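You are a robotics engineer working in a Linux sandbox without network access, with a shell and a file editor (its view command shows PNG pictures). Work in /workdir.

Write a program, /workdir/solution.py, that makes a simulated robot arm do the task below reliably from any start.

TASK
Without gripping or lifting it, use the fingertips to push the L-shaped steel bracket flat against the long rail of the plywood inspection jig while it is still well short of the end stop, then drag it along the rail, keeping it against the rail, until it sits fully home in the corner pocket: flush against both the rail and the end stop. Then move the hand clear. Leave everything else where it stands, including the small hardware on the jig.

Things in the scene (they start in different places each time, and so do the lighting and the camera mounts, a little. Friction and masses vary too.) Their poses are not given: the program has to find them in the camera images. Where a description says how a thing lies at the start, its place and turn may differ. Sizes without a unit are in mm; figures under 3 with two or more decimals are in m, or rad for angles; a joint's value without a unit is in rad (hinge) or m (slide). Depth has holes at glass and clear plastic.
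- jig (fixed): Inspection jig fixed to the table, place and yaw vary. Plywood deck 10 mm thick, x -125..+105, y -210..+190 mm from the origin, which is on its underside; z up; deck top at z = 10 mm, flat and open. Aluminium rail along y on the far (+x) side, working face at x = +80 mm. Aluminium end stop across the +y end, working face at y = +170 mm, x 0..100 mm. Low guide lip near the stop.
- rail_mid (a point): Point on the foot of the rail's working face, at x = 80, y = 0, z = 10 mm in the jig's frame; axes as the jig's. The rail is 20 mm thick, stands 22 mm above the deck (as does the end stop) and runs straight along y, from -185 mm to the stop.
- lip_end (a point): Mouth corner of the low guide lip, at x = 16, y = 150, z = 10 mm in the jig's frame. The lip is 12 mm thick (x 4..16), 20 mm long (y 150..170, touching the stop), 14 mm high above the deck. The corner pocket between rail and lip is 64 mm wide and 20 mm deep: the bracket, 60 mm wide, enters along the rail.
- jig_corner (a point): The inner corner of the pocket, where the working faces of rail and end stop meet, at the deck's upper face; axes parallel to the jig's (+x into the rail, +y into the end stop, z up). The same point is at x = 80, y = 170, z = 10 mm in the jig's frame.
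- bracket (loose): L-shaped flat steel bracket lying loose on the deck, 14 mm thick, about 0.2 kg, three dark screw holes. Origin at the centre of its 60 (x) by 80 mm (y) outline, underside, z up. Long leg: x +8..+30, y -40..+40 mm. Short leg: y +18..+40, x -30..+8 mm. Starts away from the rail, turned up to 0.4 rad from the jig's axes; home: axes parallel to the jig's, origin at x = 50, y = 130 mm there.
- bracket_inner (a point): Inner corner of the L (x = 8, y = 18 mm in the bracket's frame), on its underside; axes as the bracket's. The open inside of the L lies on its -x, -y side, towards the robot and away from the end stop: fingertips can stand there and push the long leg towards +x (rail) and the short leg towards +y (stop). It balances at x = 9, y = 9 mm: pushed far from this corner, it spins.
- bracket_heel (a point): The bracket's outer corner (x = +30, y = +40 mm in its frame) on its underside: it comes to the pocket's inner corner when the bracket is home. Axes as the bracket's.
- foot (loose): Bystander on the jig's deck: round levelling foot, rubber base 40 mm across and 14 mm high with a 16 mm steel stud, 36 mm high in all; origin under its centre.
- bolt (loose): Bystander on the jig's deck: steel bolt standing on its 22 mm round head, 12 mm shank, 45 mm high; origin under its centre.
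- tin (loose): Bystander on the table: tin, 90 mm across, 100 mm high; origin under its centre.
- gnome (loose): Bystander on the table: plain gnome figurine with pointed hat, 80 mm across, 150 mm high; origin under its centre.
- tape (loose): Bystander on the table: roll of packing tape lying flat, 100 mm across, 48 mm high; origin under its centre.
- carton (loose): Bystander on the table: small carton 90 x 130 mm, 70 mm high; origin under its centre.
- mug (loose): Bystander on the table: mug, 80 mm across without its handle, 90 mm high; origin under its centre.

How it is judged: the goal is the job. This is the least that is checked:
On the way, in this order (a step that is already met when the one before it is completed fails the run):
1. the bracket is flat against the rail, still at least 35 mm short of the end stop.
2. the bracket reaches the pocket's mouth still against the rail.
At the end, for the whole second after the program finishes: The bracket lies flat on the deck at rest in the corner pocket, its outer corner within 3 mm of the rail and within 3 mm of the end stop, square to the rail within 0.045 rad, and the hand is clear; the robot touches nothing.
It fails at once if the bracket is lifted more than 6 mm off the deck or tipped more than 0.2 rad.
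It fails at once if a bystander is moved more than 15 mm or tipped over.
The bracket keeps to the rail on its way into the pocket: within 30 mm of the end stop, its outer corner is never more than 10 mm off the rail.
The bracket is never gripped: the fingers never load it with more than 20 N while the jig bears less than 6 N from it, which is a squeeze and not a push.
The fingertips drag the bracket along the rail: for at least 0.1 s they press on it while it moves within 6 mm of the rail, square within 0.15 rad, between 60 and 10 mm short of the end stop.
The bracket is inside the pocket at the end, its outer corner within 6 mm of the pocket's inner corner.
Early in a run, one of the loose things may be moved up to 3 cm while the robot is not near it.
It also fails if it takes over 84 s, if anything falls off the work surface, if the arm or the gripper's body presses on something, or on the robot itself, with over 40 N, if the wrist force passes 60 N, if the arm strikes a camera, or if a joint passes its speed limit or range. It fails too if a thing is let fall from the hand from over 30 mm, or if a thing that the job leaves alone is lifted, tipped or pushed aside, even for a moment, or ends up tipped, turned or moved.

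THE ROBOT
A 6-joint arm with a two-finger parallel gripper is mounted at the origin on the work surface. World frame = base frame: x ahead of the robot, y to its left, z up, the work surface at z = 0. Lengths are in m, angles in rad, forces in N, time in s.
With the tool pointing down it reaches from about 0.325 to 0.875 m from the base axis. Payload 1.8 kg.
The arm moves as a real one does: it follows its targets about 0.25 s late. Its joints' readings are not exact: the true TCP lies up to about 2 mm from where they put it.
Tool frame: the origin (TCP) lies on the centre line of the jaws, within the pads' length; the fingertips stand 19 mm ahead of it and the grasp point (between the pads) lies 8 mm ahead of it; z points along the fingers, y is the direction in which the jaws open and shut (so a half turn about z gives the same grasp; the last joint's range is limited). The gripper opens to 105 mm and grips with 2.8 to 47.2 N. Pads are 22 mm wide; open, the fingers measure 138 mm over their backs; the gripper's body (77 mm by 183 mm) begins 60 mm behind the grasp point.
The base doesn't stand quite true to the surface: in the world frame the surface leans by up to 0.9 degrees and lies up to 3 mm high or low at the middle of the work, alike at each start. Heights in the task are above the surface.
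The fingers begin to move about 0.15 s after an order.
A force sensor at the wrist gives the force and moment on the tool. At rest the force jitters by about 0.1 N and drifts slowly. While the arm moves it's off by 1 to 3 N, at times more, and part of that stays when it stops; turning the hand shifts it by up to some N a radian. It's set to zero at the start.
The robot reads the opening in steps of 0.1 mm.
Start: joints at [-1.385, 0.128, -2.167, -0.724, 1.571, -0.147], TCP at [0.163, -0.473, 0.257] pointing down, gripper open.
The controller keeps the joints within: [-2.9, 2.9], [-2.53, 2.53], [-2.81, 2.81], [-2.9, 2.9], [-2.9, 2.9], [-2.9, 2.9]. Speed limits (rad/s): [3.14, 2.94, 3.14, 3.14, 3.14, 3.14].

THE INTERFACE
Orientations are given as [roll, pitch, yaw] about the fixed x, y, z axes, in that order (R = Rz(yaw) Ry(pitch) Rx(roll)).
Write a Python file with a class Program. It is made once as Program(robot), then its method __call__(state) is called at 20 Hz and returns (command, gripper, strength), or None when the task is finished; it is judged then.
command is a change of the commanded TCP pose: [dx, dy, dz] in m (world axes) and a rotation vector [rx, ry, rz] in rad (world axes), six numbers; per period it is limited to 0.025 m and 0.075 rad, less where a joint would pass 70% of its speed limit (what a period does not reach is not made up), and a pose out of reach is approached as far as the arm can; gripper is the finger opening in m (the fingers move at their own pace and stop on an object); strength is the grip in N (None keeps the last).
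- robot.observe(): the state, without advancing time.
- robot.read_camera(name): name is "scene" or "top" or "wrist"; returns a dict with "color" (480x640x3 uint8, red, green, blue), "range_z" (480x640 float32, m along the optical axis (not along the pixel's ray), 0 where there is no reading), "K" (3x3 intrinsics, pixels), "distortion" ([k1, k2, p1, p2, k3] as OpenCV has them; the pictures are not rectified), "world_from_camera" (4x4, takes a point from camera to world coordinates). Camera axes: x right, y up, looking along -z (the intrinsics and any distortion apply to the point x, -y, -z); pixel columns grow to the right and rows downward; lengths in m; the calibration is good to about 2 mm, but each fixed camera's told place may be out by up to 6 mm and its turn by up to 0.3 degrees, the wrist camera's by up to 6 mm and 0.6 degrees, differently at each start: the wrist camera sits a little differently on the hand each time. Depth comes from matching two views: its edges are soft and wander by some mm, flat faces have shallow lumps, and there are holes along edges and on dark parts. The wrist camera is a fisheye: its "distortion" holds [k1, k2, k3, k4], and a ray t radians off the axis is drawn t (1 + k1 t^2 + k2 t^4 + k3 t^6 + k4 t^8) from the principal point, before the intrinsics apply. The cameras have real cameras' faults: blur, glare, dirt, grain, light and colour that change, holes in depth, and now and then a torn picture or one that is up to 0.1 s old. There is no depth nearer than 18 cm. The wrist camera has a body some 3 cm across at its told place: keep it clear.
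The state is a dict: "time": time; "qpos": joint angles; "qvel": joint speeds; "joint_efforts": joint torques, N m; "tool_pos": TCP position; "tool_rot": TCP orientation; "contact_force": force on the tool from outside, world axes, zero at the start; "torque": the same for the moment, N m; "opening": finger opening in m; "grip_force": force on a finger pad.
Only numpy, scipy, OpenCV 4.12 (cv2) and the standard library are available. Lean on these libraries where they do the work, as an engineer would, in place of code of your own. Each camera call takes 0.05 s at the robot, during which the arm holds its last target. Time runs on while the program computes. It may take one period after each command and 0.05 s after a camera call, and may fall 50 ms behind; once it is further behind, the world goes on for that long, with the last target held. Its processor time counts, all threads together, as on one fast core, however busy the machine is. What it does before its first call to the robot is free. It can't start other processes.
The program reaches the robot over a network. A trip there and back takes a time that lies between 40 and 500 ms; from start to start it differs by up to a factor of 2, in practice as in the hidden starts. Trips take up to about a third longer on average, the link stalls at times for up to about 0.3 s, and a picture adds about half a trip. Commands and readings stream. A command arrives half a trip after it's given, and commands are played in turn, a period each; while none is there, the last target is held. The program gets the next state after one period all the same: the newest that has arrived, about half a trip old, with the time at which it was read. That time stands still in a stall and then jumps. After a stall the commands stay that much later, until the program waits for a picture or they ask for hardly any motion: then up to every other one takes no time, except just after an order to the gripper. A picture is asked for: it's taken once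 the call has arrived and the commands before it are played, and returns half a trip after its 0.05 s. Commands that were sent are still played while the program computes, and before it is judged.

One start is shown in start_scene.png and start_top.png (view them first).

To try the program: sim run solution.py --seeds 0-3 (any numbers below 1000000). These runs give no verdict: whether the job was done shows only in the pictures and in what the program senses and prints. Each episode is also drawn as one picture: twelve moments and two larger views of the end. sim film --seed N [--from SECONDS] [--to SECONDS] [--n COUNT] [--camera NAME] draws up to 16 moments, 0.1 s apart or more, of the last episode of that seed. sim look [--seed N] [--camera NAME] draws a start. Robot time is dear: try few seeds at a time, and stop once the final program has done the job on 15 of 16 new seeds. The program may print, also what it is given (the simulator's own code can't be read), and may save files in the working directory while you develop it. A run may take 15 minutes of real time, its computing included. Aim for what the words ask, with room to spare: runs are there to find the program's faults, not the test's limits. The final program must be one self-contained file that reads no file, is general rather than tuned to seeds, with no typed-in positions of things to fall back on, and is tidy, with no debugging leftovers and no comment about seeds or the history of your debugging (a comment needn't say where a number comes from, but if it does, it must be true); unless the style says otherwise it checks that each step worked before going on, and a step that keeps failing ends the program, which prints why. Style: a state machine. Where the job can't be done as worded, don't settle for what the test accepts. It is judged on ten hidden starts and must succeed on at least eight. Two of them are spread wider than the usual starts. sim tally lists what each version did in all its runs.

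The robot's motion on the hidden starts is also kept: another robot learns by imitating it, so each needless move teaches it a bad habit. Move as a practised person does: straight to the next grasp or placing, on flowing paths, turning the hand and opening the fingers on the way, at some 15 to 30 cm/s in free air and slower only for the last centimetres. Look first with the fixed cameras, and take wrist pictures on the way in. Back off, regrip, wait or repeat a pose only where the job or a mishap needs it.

View /workdir/start_scene.png

View /workdir/start_top.png

```bash
cd /workdir; ls -la; sim --help; sim run --help; nproc; python3 -c "import cv2, scipy, numpy; print(cv2.__version__, scipy.__version__, numpy.__version__)"; python3 -c "import matplotlib"
```

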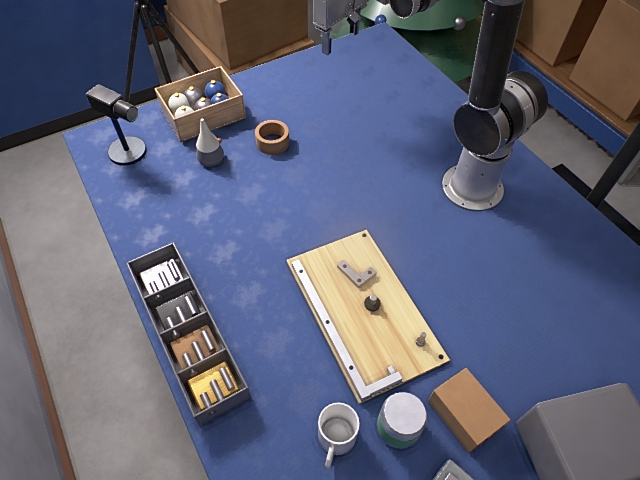

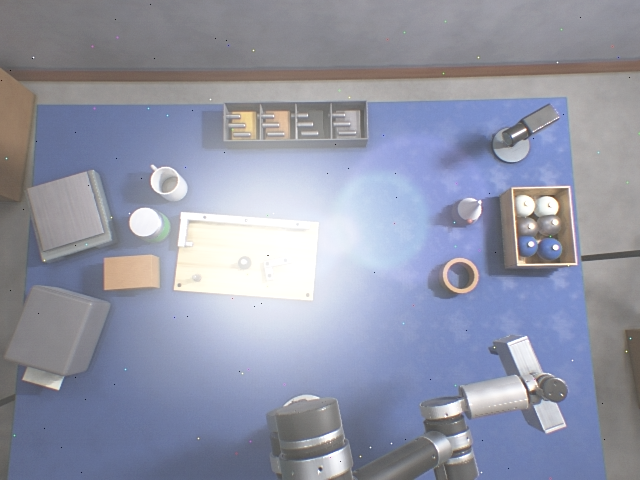

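```text
total 772
drwxr-xr-x  3 agent agent   4096 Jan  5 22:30 .
drwxr-xr-x 23 root  root    4096 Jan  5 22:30 ..
drwxr-xr-x  2 agent agent   4096 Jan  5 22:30 pics
-rw-r--r--  1 agent agent 408007 Jan  1  1970 start_scene.png
-rw-r--r--  1 agent agent 366812 Jan  1  1970 start_top.png
usage: sim [-h] {run,look,film,tally} ...

positional arguments:
  {run,look,film,tally}

options:
  -h, --help            show this help message and exit
usage: sim run [-h] [--seeds SEEDS] [--film] program

positional arguments:
  program

options:
  -h, --help     show this help message and exit
  --seeds SEEDS
  --film
4
4.12.0 1.16.1 2.3.5
Traceback (most recent call last):
  File "<string>", line 1, in <module>
    import matplotlib
ModuleNotFoundError: No module named 'matplotlib'
```

```bash
cd /workdir; mkdir -p data; cat > probe0.py <<'E'
import numpy as np, pickle, time, os
class Program:
    def __init__(s, robot):
        s.r=robot
    def __call__(s, st):
        d={'st':st}
        for n in ['scene','top','wrist','scene','top']:
            c=s.r.read_camera(n); d.setdefault(n,[]).append(c)
            print(n, s.r.observe()['time'])
        np.set_printoptions(precision=4,suppress=True)
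        print(st)
        for n in ['scene','top','wrist']:
            c=d[n][0]; print(n,c.keys(),c['K'],c['distortion'],c['world_from_camera'])
        pickle.dump(d,open('data/p0_%d.pkl'%int(time.time()*1000),'wb'))
        return None
E
sim run probe0.py --seeds 0-3; ls -la data pics; sim look --help; sim film --help
```

```text
seed 0: ran (2.51 s)
  peaks (forces smoothed over 0.04 s; joint_speed as a share of its limit): {'wrist_N': 0.01, 'joint_speed': 0.0}
  printed:
    scene 0.1667
    top 0.4167
    wrist 0.65
    scene 0.8833
    top 1.1417
    {'time': 0.0, 'qpos': array([-1.3847,  0.1288, -2.1678, -0.7237,  1.5708, -0.1468]), 'qvel': array([ 0.0006, -0.0003, -0.0014, -0.0008, -0.0012,  0.0001]), 'joint_efforts': array([  0.2049, -25.815 ,  12.5477,  -3.2823,  -0.0014,   0.0035]), 'tool_pos': array([ 0.1632, -0.4721,  0.2566]), 'tool_rot': array([-3.1413,  0.0021, -1.238 ]), 'contact_force': array([0., 0., 0.]), 'torque': array([-0.    , -0.0005,  0.0003]), 'grip_force': 0.0, 'opening': 0.10536000000000001}
    scene dict_keys(['color', 'range_z', 'K', 'distortion', 'world_from_camera']) [[509.1   0.  317.3]
     [  0.  509.1 246.6]
     [  0.    0.    1. ]] [-0.0003  0.      0.      0.      0.    ] [[-0.8793 -0.3928  0.2694  0.848 ]
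     [ 0.4763 -0.7295  0.491   0.6096]
     [ 0.0037  0.56    0.8285  1.1171]
     [ 0.      0.      0.      1.    ]]
    top dict_keys(['color', 'range_z', 'K', 'distortion', 'world_from_camera']) [[500.2   0.  316.6]
     [  0.  500.2 238.5]
     [  0.    0.    1. ]] [0.069 0.    0.    0.    0.   ] [[-0.0073  0.9881 -0.1534  0.2932]
     [-0.9998 -0.0047  0.0171 -0.0271]
     [ 0.0162  0.1535  0.988   1.4441]
     [ 0.      0.      0.      1.    ]]
    wrist dict_keys(['color', 'range_z', 'K', 'distortion', 'world_from_camera']) [[419.3   0.  319.5]
     [  0.  419.  239.5]
     [  0.    0.    1. ]] [-0.012  0.     0.     0.   ] [[-0.9448  0.3138  0.0945  0.1807]
     [-0.3278 -0.9034 -0.2764 -0.5501]
     [-0.0014 -0.2921  0.9564  0.3909]
     [ 0.      0.      0.      1.    ]]
seed 1: ran (2.48 s)
  peaks (forces smoothed over 0.04 s; joint_speed as a share of its limit): {'wrist_N': 0.01, 'joint_speed': 0.0}
  printed:
    scene 0.1667
    top 0.4
    wrist 0.6583
    scene 0.8833
    top 1.125
    {'time': 0.0, 'qpos': array([-1.3847,  0.1288, -2.1679, -0.7238,  1.5708, -0.1467]), 'qvel': array([-0.0001,  0.0002, -0.0012, -0.0004,  0.0009,  0.0011]), 'joint_efforts': array([  0.2067, -25.8263,  12.552 ,  -3.2811,   0.0081,   0.008 ]), 'tool_pos': array([ 0.1633, -0.472 ,  0.2566]), 'tool_rot': array([-3.1413,  0.0021, -1.238 ]), 'contact_force': array([0., 0., 0.]), 'torque': array([0.0056, 0.0037, 0.0021]), 'grip_force': 0.0, 'opening': 0.10536000000000001}
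    scene dict_keys(['color', 'range_z', 'K', 'distortion', 'world_from_camera']) [[509.1   0.  317.3]
     [  0.  509.1 246.6]
     [  0.    0.    1. ]] [-0.0003  0.      0.      0.      0.    ] [[-0.8679 -0.4128  0.2764  0.8506]
     [ 0.4968 -0.7211  0.4829  0.5876]
     [ 0.      0.5564  0.8309  1.079 ]
     [ 0.      0.      0.      1.    ]]
    top dict_keys(['color', 'range_z', 'K', 'distortion', 'world_from_camera']) [[500.2   0.  316.6]
     [  0.  500.2 238.5]
     [  0.    0.    1. ]] [0.069 0.    0.    0.    0.   ] [[-0.0199  0.9869 -0.1602  0.2758]
     [-0.9997 -0.018   0.0133 -0.0162]
     [ 0.0102  0.1604  0.987   1.4651]
     [ 0.      0.      0.      1.    ]]
    wrist dict_keys(['color', 'range_z', 'K', 'distortion', 'world_from_camera']) [[419.3   0.  319.5]
     [  0.  419.  239.5]
     [  0.    0.    1. ]] [-0.012  0.     0.     0.   ] [[-0.9448  0.3138  0.0945  0.1807]
     [-0.3278 -0.9034 -0.2764 -0.5501]
     [-0.0014 -0.2921  0.9564  0.3909]
     [ 0.      0.      0.      1.    ]]
seed 2: ran (2.78 s)
  peaks (forces smoothed over 0.04 s; joint_speed as a share of its limit): {'wrist_N': 0.01, 'joint_speed': 0.0}
  printed:
    scene 0.2583
    top 0.5583
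    wrist 0.8417
    scene 1.0917
    top 1.4
    {'time': 0.0, 'qpos': array([-1.3847,  0.1288, -2.1679, -0.7237,  1.5708, -0.1467]), 'qvel': array([-0.0003, -0.0005,  0.0004,  0.    ,  0.0004, -0.0007]), 'joint_efforts': array([  0.2049, -25.8338,  12.5474,  -3.2825,  -0.0006,  -0.0061]), 'tool_pos': array([ 0.1633, -0.472 ,  0.2566]), 'tool_rot': array([-3.1413,  0.0021, -1.238 ]), 'contact_force': array([0., 0., 0.]), 'torque': array([-0.0001,  0.0008,  0.0006]), 'grip_force': 0.0, 'opening': 0.10536000000000001}
    scene dict_keys(['color', 'range_z', 'K', 'distortion', 'world_from_camera']) [[509.1   0.  317.3]
     [  0.  509.1 246.6]
     [  0.    0.    1. ]] [-0.0003  0.      0.      0.      0.    ] [[-0.869  -0.4149  0.2696  0.8672]
     [ 0.4945 -0.7079  0.5043  0.6156]
     [-0.0184  0.5716  0.8204  1.1027]
     [ 0.      0.      0.      1.    ]]
    top dict_keys(['color', 'range_z', 'K', 'distortion', 'world_from_camera']) [[500.2   0.  316.6]
     [  0.  500.2 238.5]
     [  0.    0.    1. ]] [0.069 0.    0.    0.    0.   ] [[ 0.0146  0.9874 -0.1574  0.2873]
     [-0.9992  0.0203  0.0346  0.0009]
     [ 0.0374  0.1568  0.9869  1.4701]
     [ 0.      0.      0.      1.    ]]
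    wrist dict_keys(['color', 'range_z', 'K', 'distortion', 'world_from_camera']) [[419.3   0.  319.5]
     [  0.  419.  239.5]
     [  0.    0.    1. ]] [-0.012  0.     0.     0.   ] [[-0.9448  0.3138  0.0945  0.1807]
     [-0.3278 -0.9034 -0.2764 -0.5501]
     [-0.0014 -0.2921  0.9564  0.3909]
     [ 0.      0.      0.      1.    ]]
seed 3: ran (2.43 s)
  peaks (forces smoothed over 0.04 s; joint_speed as a share of its limit): {'wrist_N': 0.01, 'joint_speed': 0.0}
  printed:
    scene 0.175
    top 0.3833
    wrist 0.6417
    scene 0.85
    top 1.0667
    {'time': 0.0, 'qpos': array([-1.3847,  0.1288, -2.1679, -0.7237,  1.5708, -0.1467]), 'qvel': array([-0.0004,  0.0005, -0.0001,  0.0002, -0.0005, -0.0004]), 'joint_efforts': array([  0.1977, -25.8465,  12.5455,  -3.2729,   0.0034,  -0.0012]), 'tool_pos': array([ 0.1633, -0.472 ,  0.2566]), 'tool_rot': array([-3.1412,  0.0021, -1.238 ]), 'contact_force': array([0., 0., 0.]), 'torque': array([-0.0044,  0.0007,  0.0034]), 'grip_force': 0.0, 'opening': 0.10536000000000001}
    scene dict_keys(['color', 'range_z', 'K', 'distortion', 'world_from_camera']) [[509.1   0.  317.3]
     [  0.  509.1 246.6]
     [  0.    0.    1. ]] [-0.0003  0.      0.      0.      0.    ] [[-0.8717 -0.4088  0.2703  0.8664]
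     [ 0.49   -0.7165  0.4966  0.6001]
     [-0.0093  0.5653  0.8248  1.1042]
     [ 0.      0.      0.      1.    ]]
    top dict_keys(['color', 'range_z', 'K', 'distortion', 'world_from_camera']) [[500.2   0.  316.6]
     [  0.  500.2 238.5]
     [  0.    0.    1. ]] [0.069 0.    0.    0.    0.   ] [[ 0.0232  0.9909 -0.1325  0.3003]
     [-0.9997  0.0244  0.0074 -0.0159]
     [ 0.0106  0.1323  0.9912  1.4712]
     [ 0.      0.      0.      1.    ]]
    wrist dict_keys(['color', 'range_z', 'K', 'distortion', 'world_from_camera']) [[419.3   0.  319.5]
     [  0.  419.  239.5]
     [  0.    0.    1. ]] [-0.012  0.     0.     0.   ] [[-0.9448  0.3138  0.0945  0.1807]
     [-0.3278 -0.9034 -0.2764 -0.5501]
     [-0.0014 -0.2921  0.9564  0.3909]
     [ 0.      0.      0.      1.    ]]
4 run
data:
total 42024
drwxr-xr-x 2 agent agent     4096 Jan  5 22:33 .
drwxr-xr-x 4 agent agent     4096 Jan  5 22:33 ..
-rw-r--r-- 1 agent agent 10755065 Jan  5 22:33 p0_1799188421315.pkl
-rw-r--r-- 1 agent agent 10755065 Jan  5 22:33 p0_1799188421375.pkl
-rw-r--r-- 1 agent agent 10755065 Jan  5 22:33 p0_1799188421422.pkl
-rw-r--r-- 1 agent agent 10755065 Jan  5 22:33 p0_1799188421549.pkl

pics:
total 8
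drwxr-xr-x 2 agent agent 4096 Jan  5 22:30 .
drwxr-xr-x 4 agent agent 4096 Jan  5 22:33 ..
usage: sim look [-h] [--seed SEED] [--camera CAMERA]

options:
  -h, --help       show this help message and exit
  --seed SEED
  --camera CAMERA
usage: sim film [-h] [--seed SEED] [--from START] [--to STOP] [--n N]
                [--camera CAMERA]

options:
  -h, --help       show this help message and exit
  --seed SEED
  --from START
  --to STOP
  --n N
  --camera CAMERA
```

```bash
cd /workdir; cat > v0.py <<'E'
import numpy as np, pickle, glob, cv2
def cloud(c,fish=False):
    v,u=np.mgrid[:480,:640]
    p=np.stack([u,v],-1).reshape(-1,1,2).astype(np.float64)
    if fish: n=cv2.fisheye.undistortPoints(p,c['K'],np.array(c['distortion']))
    else: n=cv2.undistortPoints(p,c['K'],np.array(c['distortion']))
    n=n.reshape(480,640,2); z=c['range_z']
    P=np.stack([n[...,0]*z,-n[...,1]*z,-z],-1)
    T=c['world_from_camera']
    return P@T[:3,:3].T+T[:3,3], z>0
if __name__=='__main__':
  rows=[]
  for f in sorted(glob.glob('data/p0*')):
    d=pickle.load(open(f,'rb')); r=[]
    for n in ['scene','top']:
        c=d[n][0]; P,ok=cloud(c)
        h=cv2.applyColorMap(np.clip((P[...,2]+.02)/.07*255,0,255).astype(np.uint8),cv2.COLORMAP_TURBO); h[~ok]=0
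        r+=[c['color'][...,::-1],h]
    rows.append(np.vstack([np.hstack(r[:2]),np.hstack(r[2:])]))
  for i,r in enumerate(rows): cv2.imwrite('pics/v%d.png'%i,r)
  c=d['wrist'][0]; P,ok=cloud(c,True)
  h=cv2.applyColorMap(np.clip((P[...,2]+.02)/.07*255,0,255).astype(np.uint8),cv2.COLORMAP_TURBO); h[~ok]=0
  cv2.imwrite('pics/w.png',np.hstack([c['color'][...,::-1],h]))
E
python3 v0.py
```

View /workdir/pics/v0.png

View /workdir/pics/v2.png

View /workdir/pics/w.png

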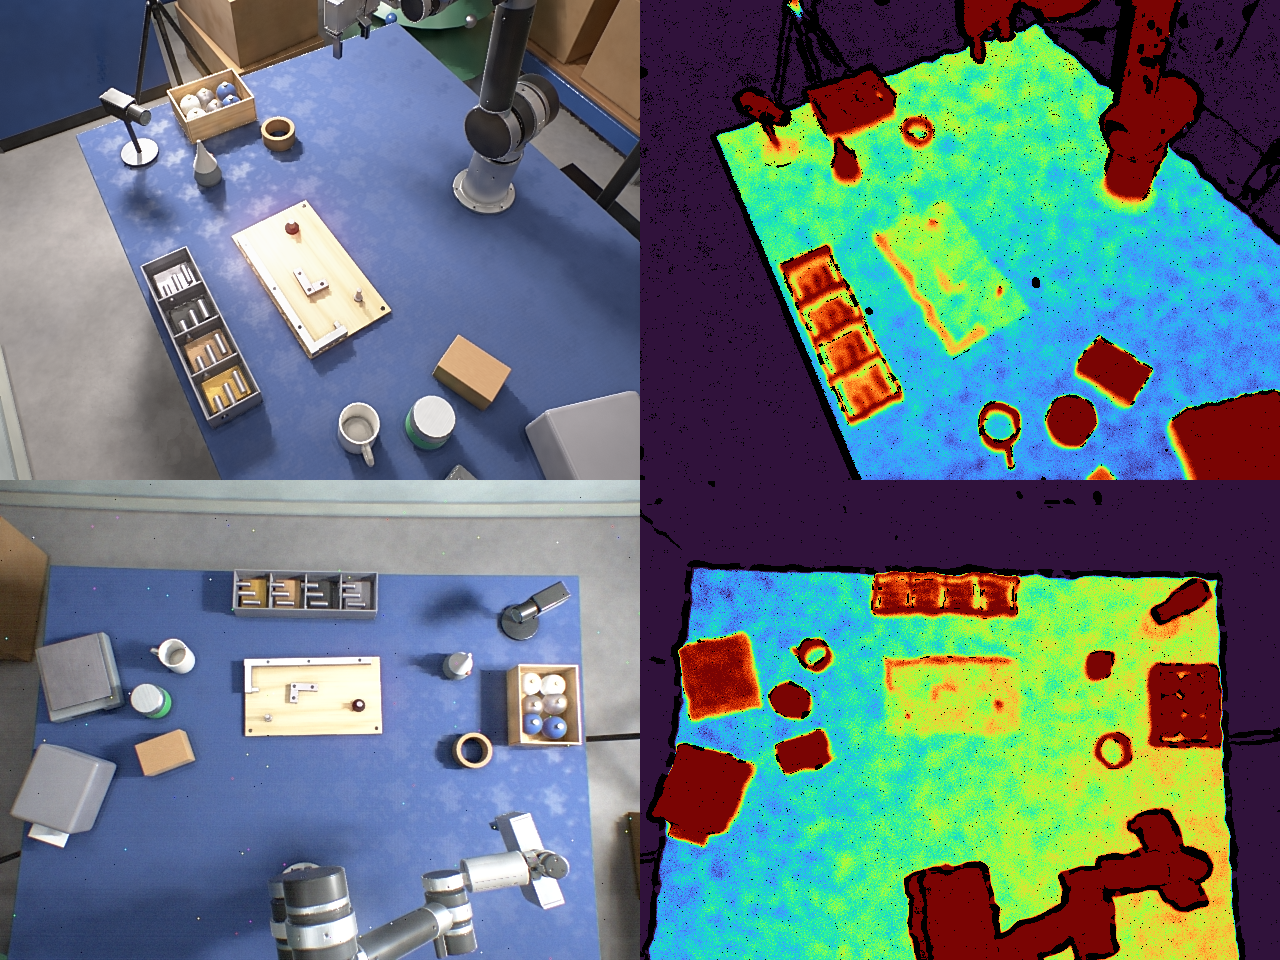

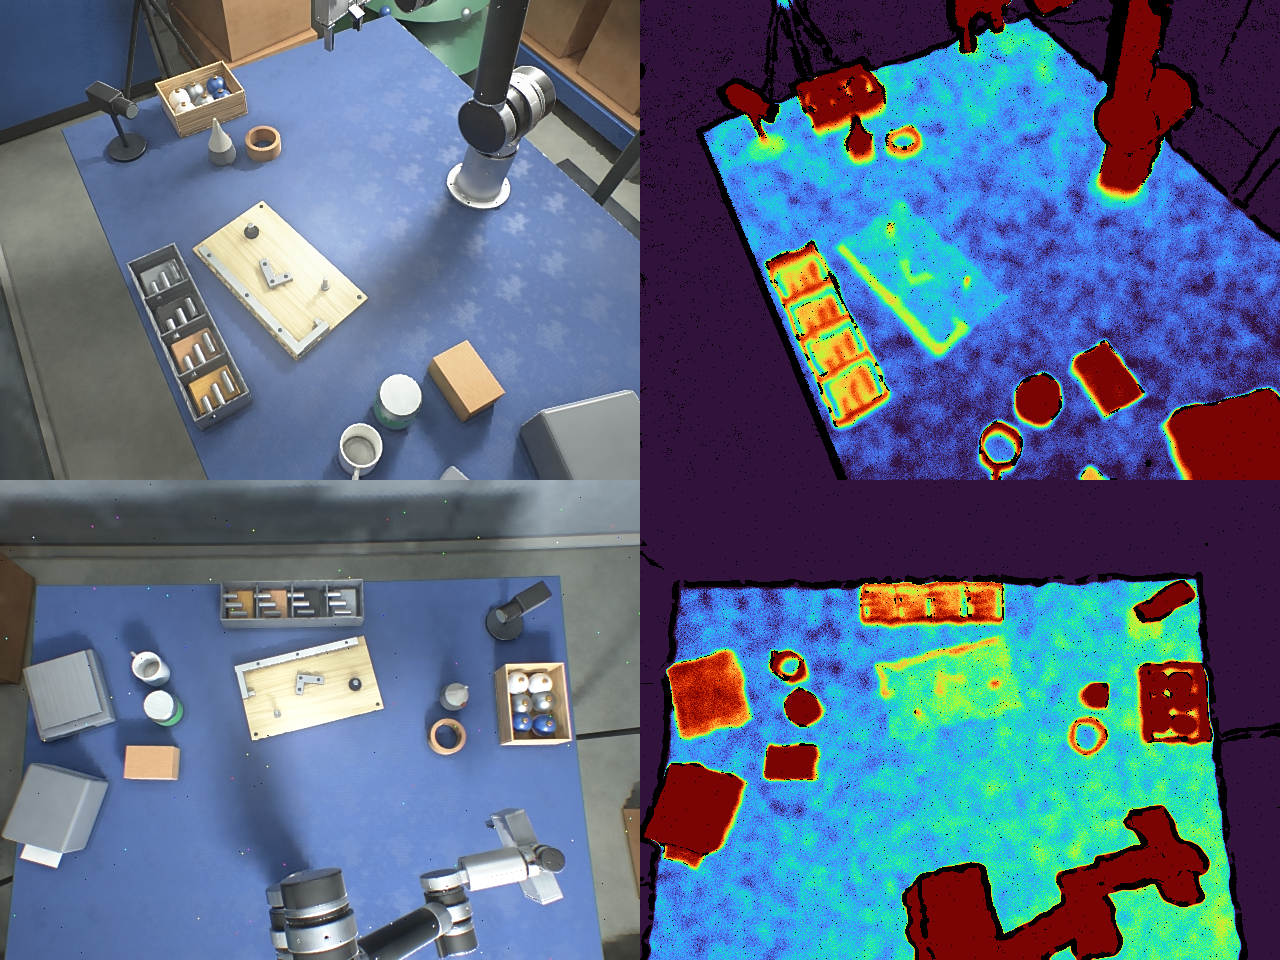

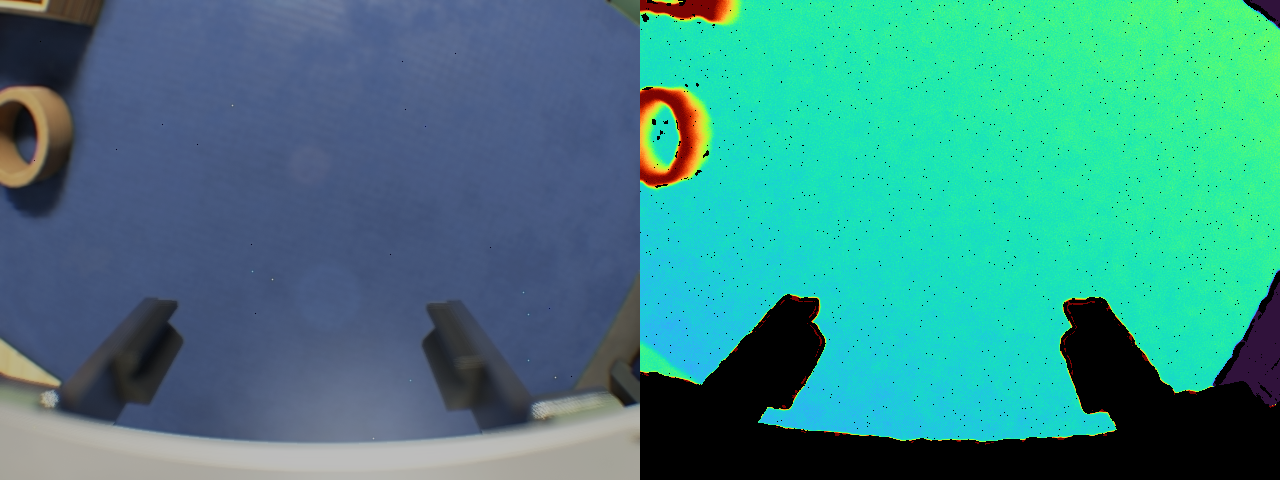

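```bash
cd /workdir; cat > v1.py <<'E'
from v0 import *
from scipy.spatial.transform import Rotation as R
np.set_printoptions(precision=4,suppress=True)
rows=[]
for f in sorted(glob.glob('data/p0*')):
    d=pickle.load(open(f,'rb')); c=d['wrist'][0]; st=d['st']
    im=np.clip(c['color'][...,::-1]*1.6,0,255).astype(np.uint8)
    im=cv2.resize(im[270:460],None,fx=2,fy=2,interpolation=cv2.INTER_CUBIC)
    m=cv2.resize((c['range_z'][270:460]<0.25).astype(np.uint8),None,fx=2,fy=2,interpolation=0)
    m=cv2.medianBlur(m,7)
    cs,_=cv2.findContours(m,cv2.RETR_LIST,cv2.CHAIN_APPROX_NONE); cv2.drawContours(im,cs,-1,(0,255,0),1)
    rows.append(im)
    T=np.eye(4);T[:3,:3]=R.from_euler('xyz',st['tool_rot']).as_matrix();T[:3,3]=st['tool_pos']
    print(np.linalg.inv(T)@c['world_from_camera'])
    for n in ['scene','top','wrist']:
      for c in d[n]:
        P,ok=cloud(c,n=='wrist'); ok&=(abs(P[...,2])<.04)&(P[...,0]>0)&(P[...,0]<.85)&(abs(P[...,1])<.7)
        p=P[ok]; A=np.c_[p[:,0]-.55,p[:,1],np.ones(len(p))]; k=np.ones(len(p),bool)
        for t in [.02,.01,.006,.005,.005]:
            w=np.linalg.lstsq(A[k],p[k,2],rcond=None)[0]; k=abs(A@w-p[:,2])<t
        print(n,w,(A@w-p[:,2])[k].std())
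cv2.imwrite('pics/w.png',np.vstack(rows))
E
python3 v1.py
```

View /workdir/pics/w.png

```text
[[ 0.0011  0.957   0.29    0.0791]
 [ 1.     -0.0014  0.0007  0.009 ]
 [ 0.001   0.29   -0.957  -0.1345]
 [ 0.      0.      0.      1.    ]]
scene [-0.0014 -0.0172  0.0013] 0.0024857017716847676
scene [-0.0019 -0.0173  0.0011] 0.0024859367920771376
top [-0.0029 -0.0188  0.0084] 0.002648804795125681
top [-0.0036 -0.0183  0.0084] 0.002649485290228
wrist [ 0.0048 -0.0095  0.0052] 0.0008915782574217365
[[ 0.0011  0.957   0.2901  0.0791]
 [ 1.     -0.0014  0.0007  0.009 ]
 [ 0.0011  0.2901 -0.957  -0.1345]
 [ 0.      0.      0.      1.    ]]
scene [-0.0073 -0.0118  0.0021] 0.00248750694085741
scene [-0.0074 -0.0119  0.0021] 0.0024800687320955766
top [-0.0024 -0.0133 -0.0035] 0.0026531108212056553
top [-0.0032 -0.0136 -0.0039] 0.002638464597065585
wrist [ 0.0089 -0.0088  0.008 ] 0.0008961923449011266
[[ 0.0011  0.957   0.2901  0.0791]
 [ 1.     -0.0014  0.0007  0.009 ]
 [ 0.0011  0.2901 -0.957  -0.1345]
 [ 0.      0.      0.      1.    ]]
scene [-0.0021 -0.0126 -0.0102] 0.0024938312039616177
scene [-0.0018 -0.0121 -0.0103] 0.0024755315644341544
top [-0.0043 -0.0099 -0.0015] 0.0026429200648443417
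top [-0.0049 -0.0099 -0.0017] 0.002654562008516429
wrist [ 0.003  -0.0103  0.0019] 0.0008830566739951372
[[ 0.0011  0.957   0.2901  0.0791]
 [ 1.     -0.0014  0.0007  0.009 ]
 [ 0.0011  0.2901 -0.957  -0.1345]
 [ 0.      0.      0.      1.    ]]
scene [-0.003  -0.0101 -0.0102] 0.002539923004846022
scene [-0.0038 -0.0104 -0.0105] 0.0025119604368007784
top [ 0.0009 -0.0147 -0.0009] 0.0026577150907518246
top [ 0.0005 -0.0153 -0.0009] 0.002660512383526391
wrist [-0.003  -0.0155 -0.005 ] 0.0008950521684611696
```

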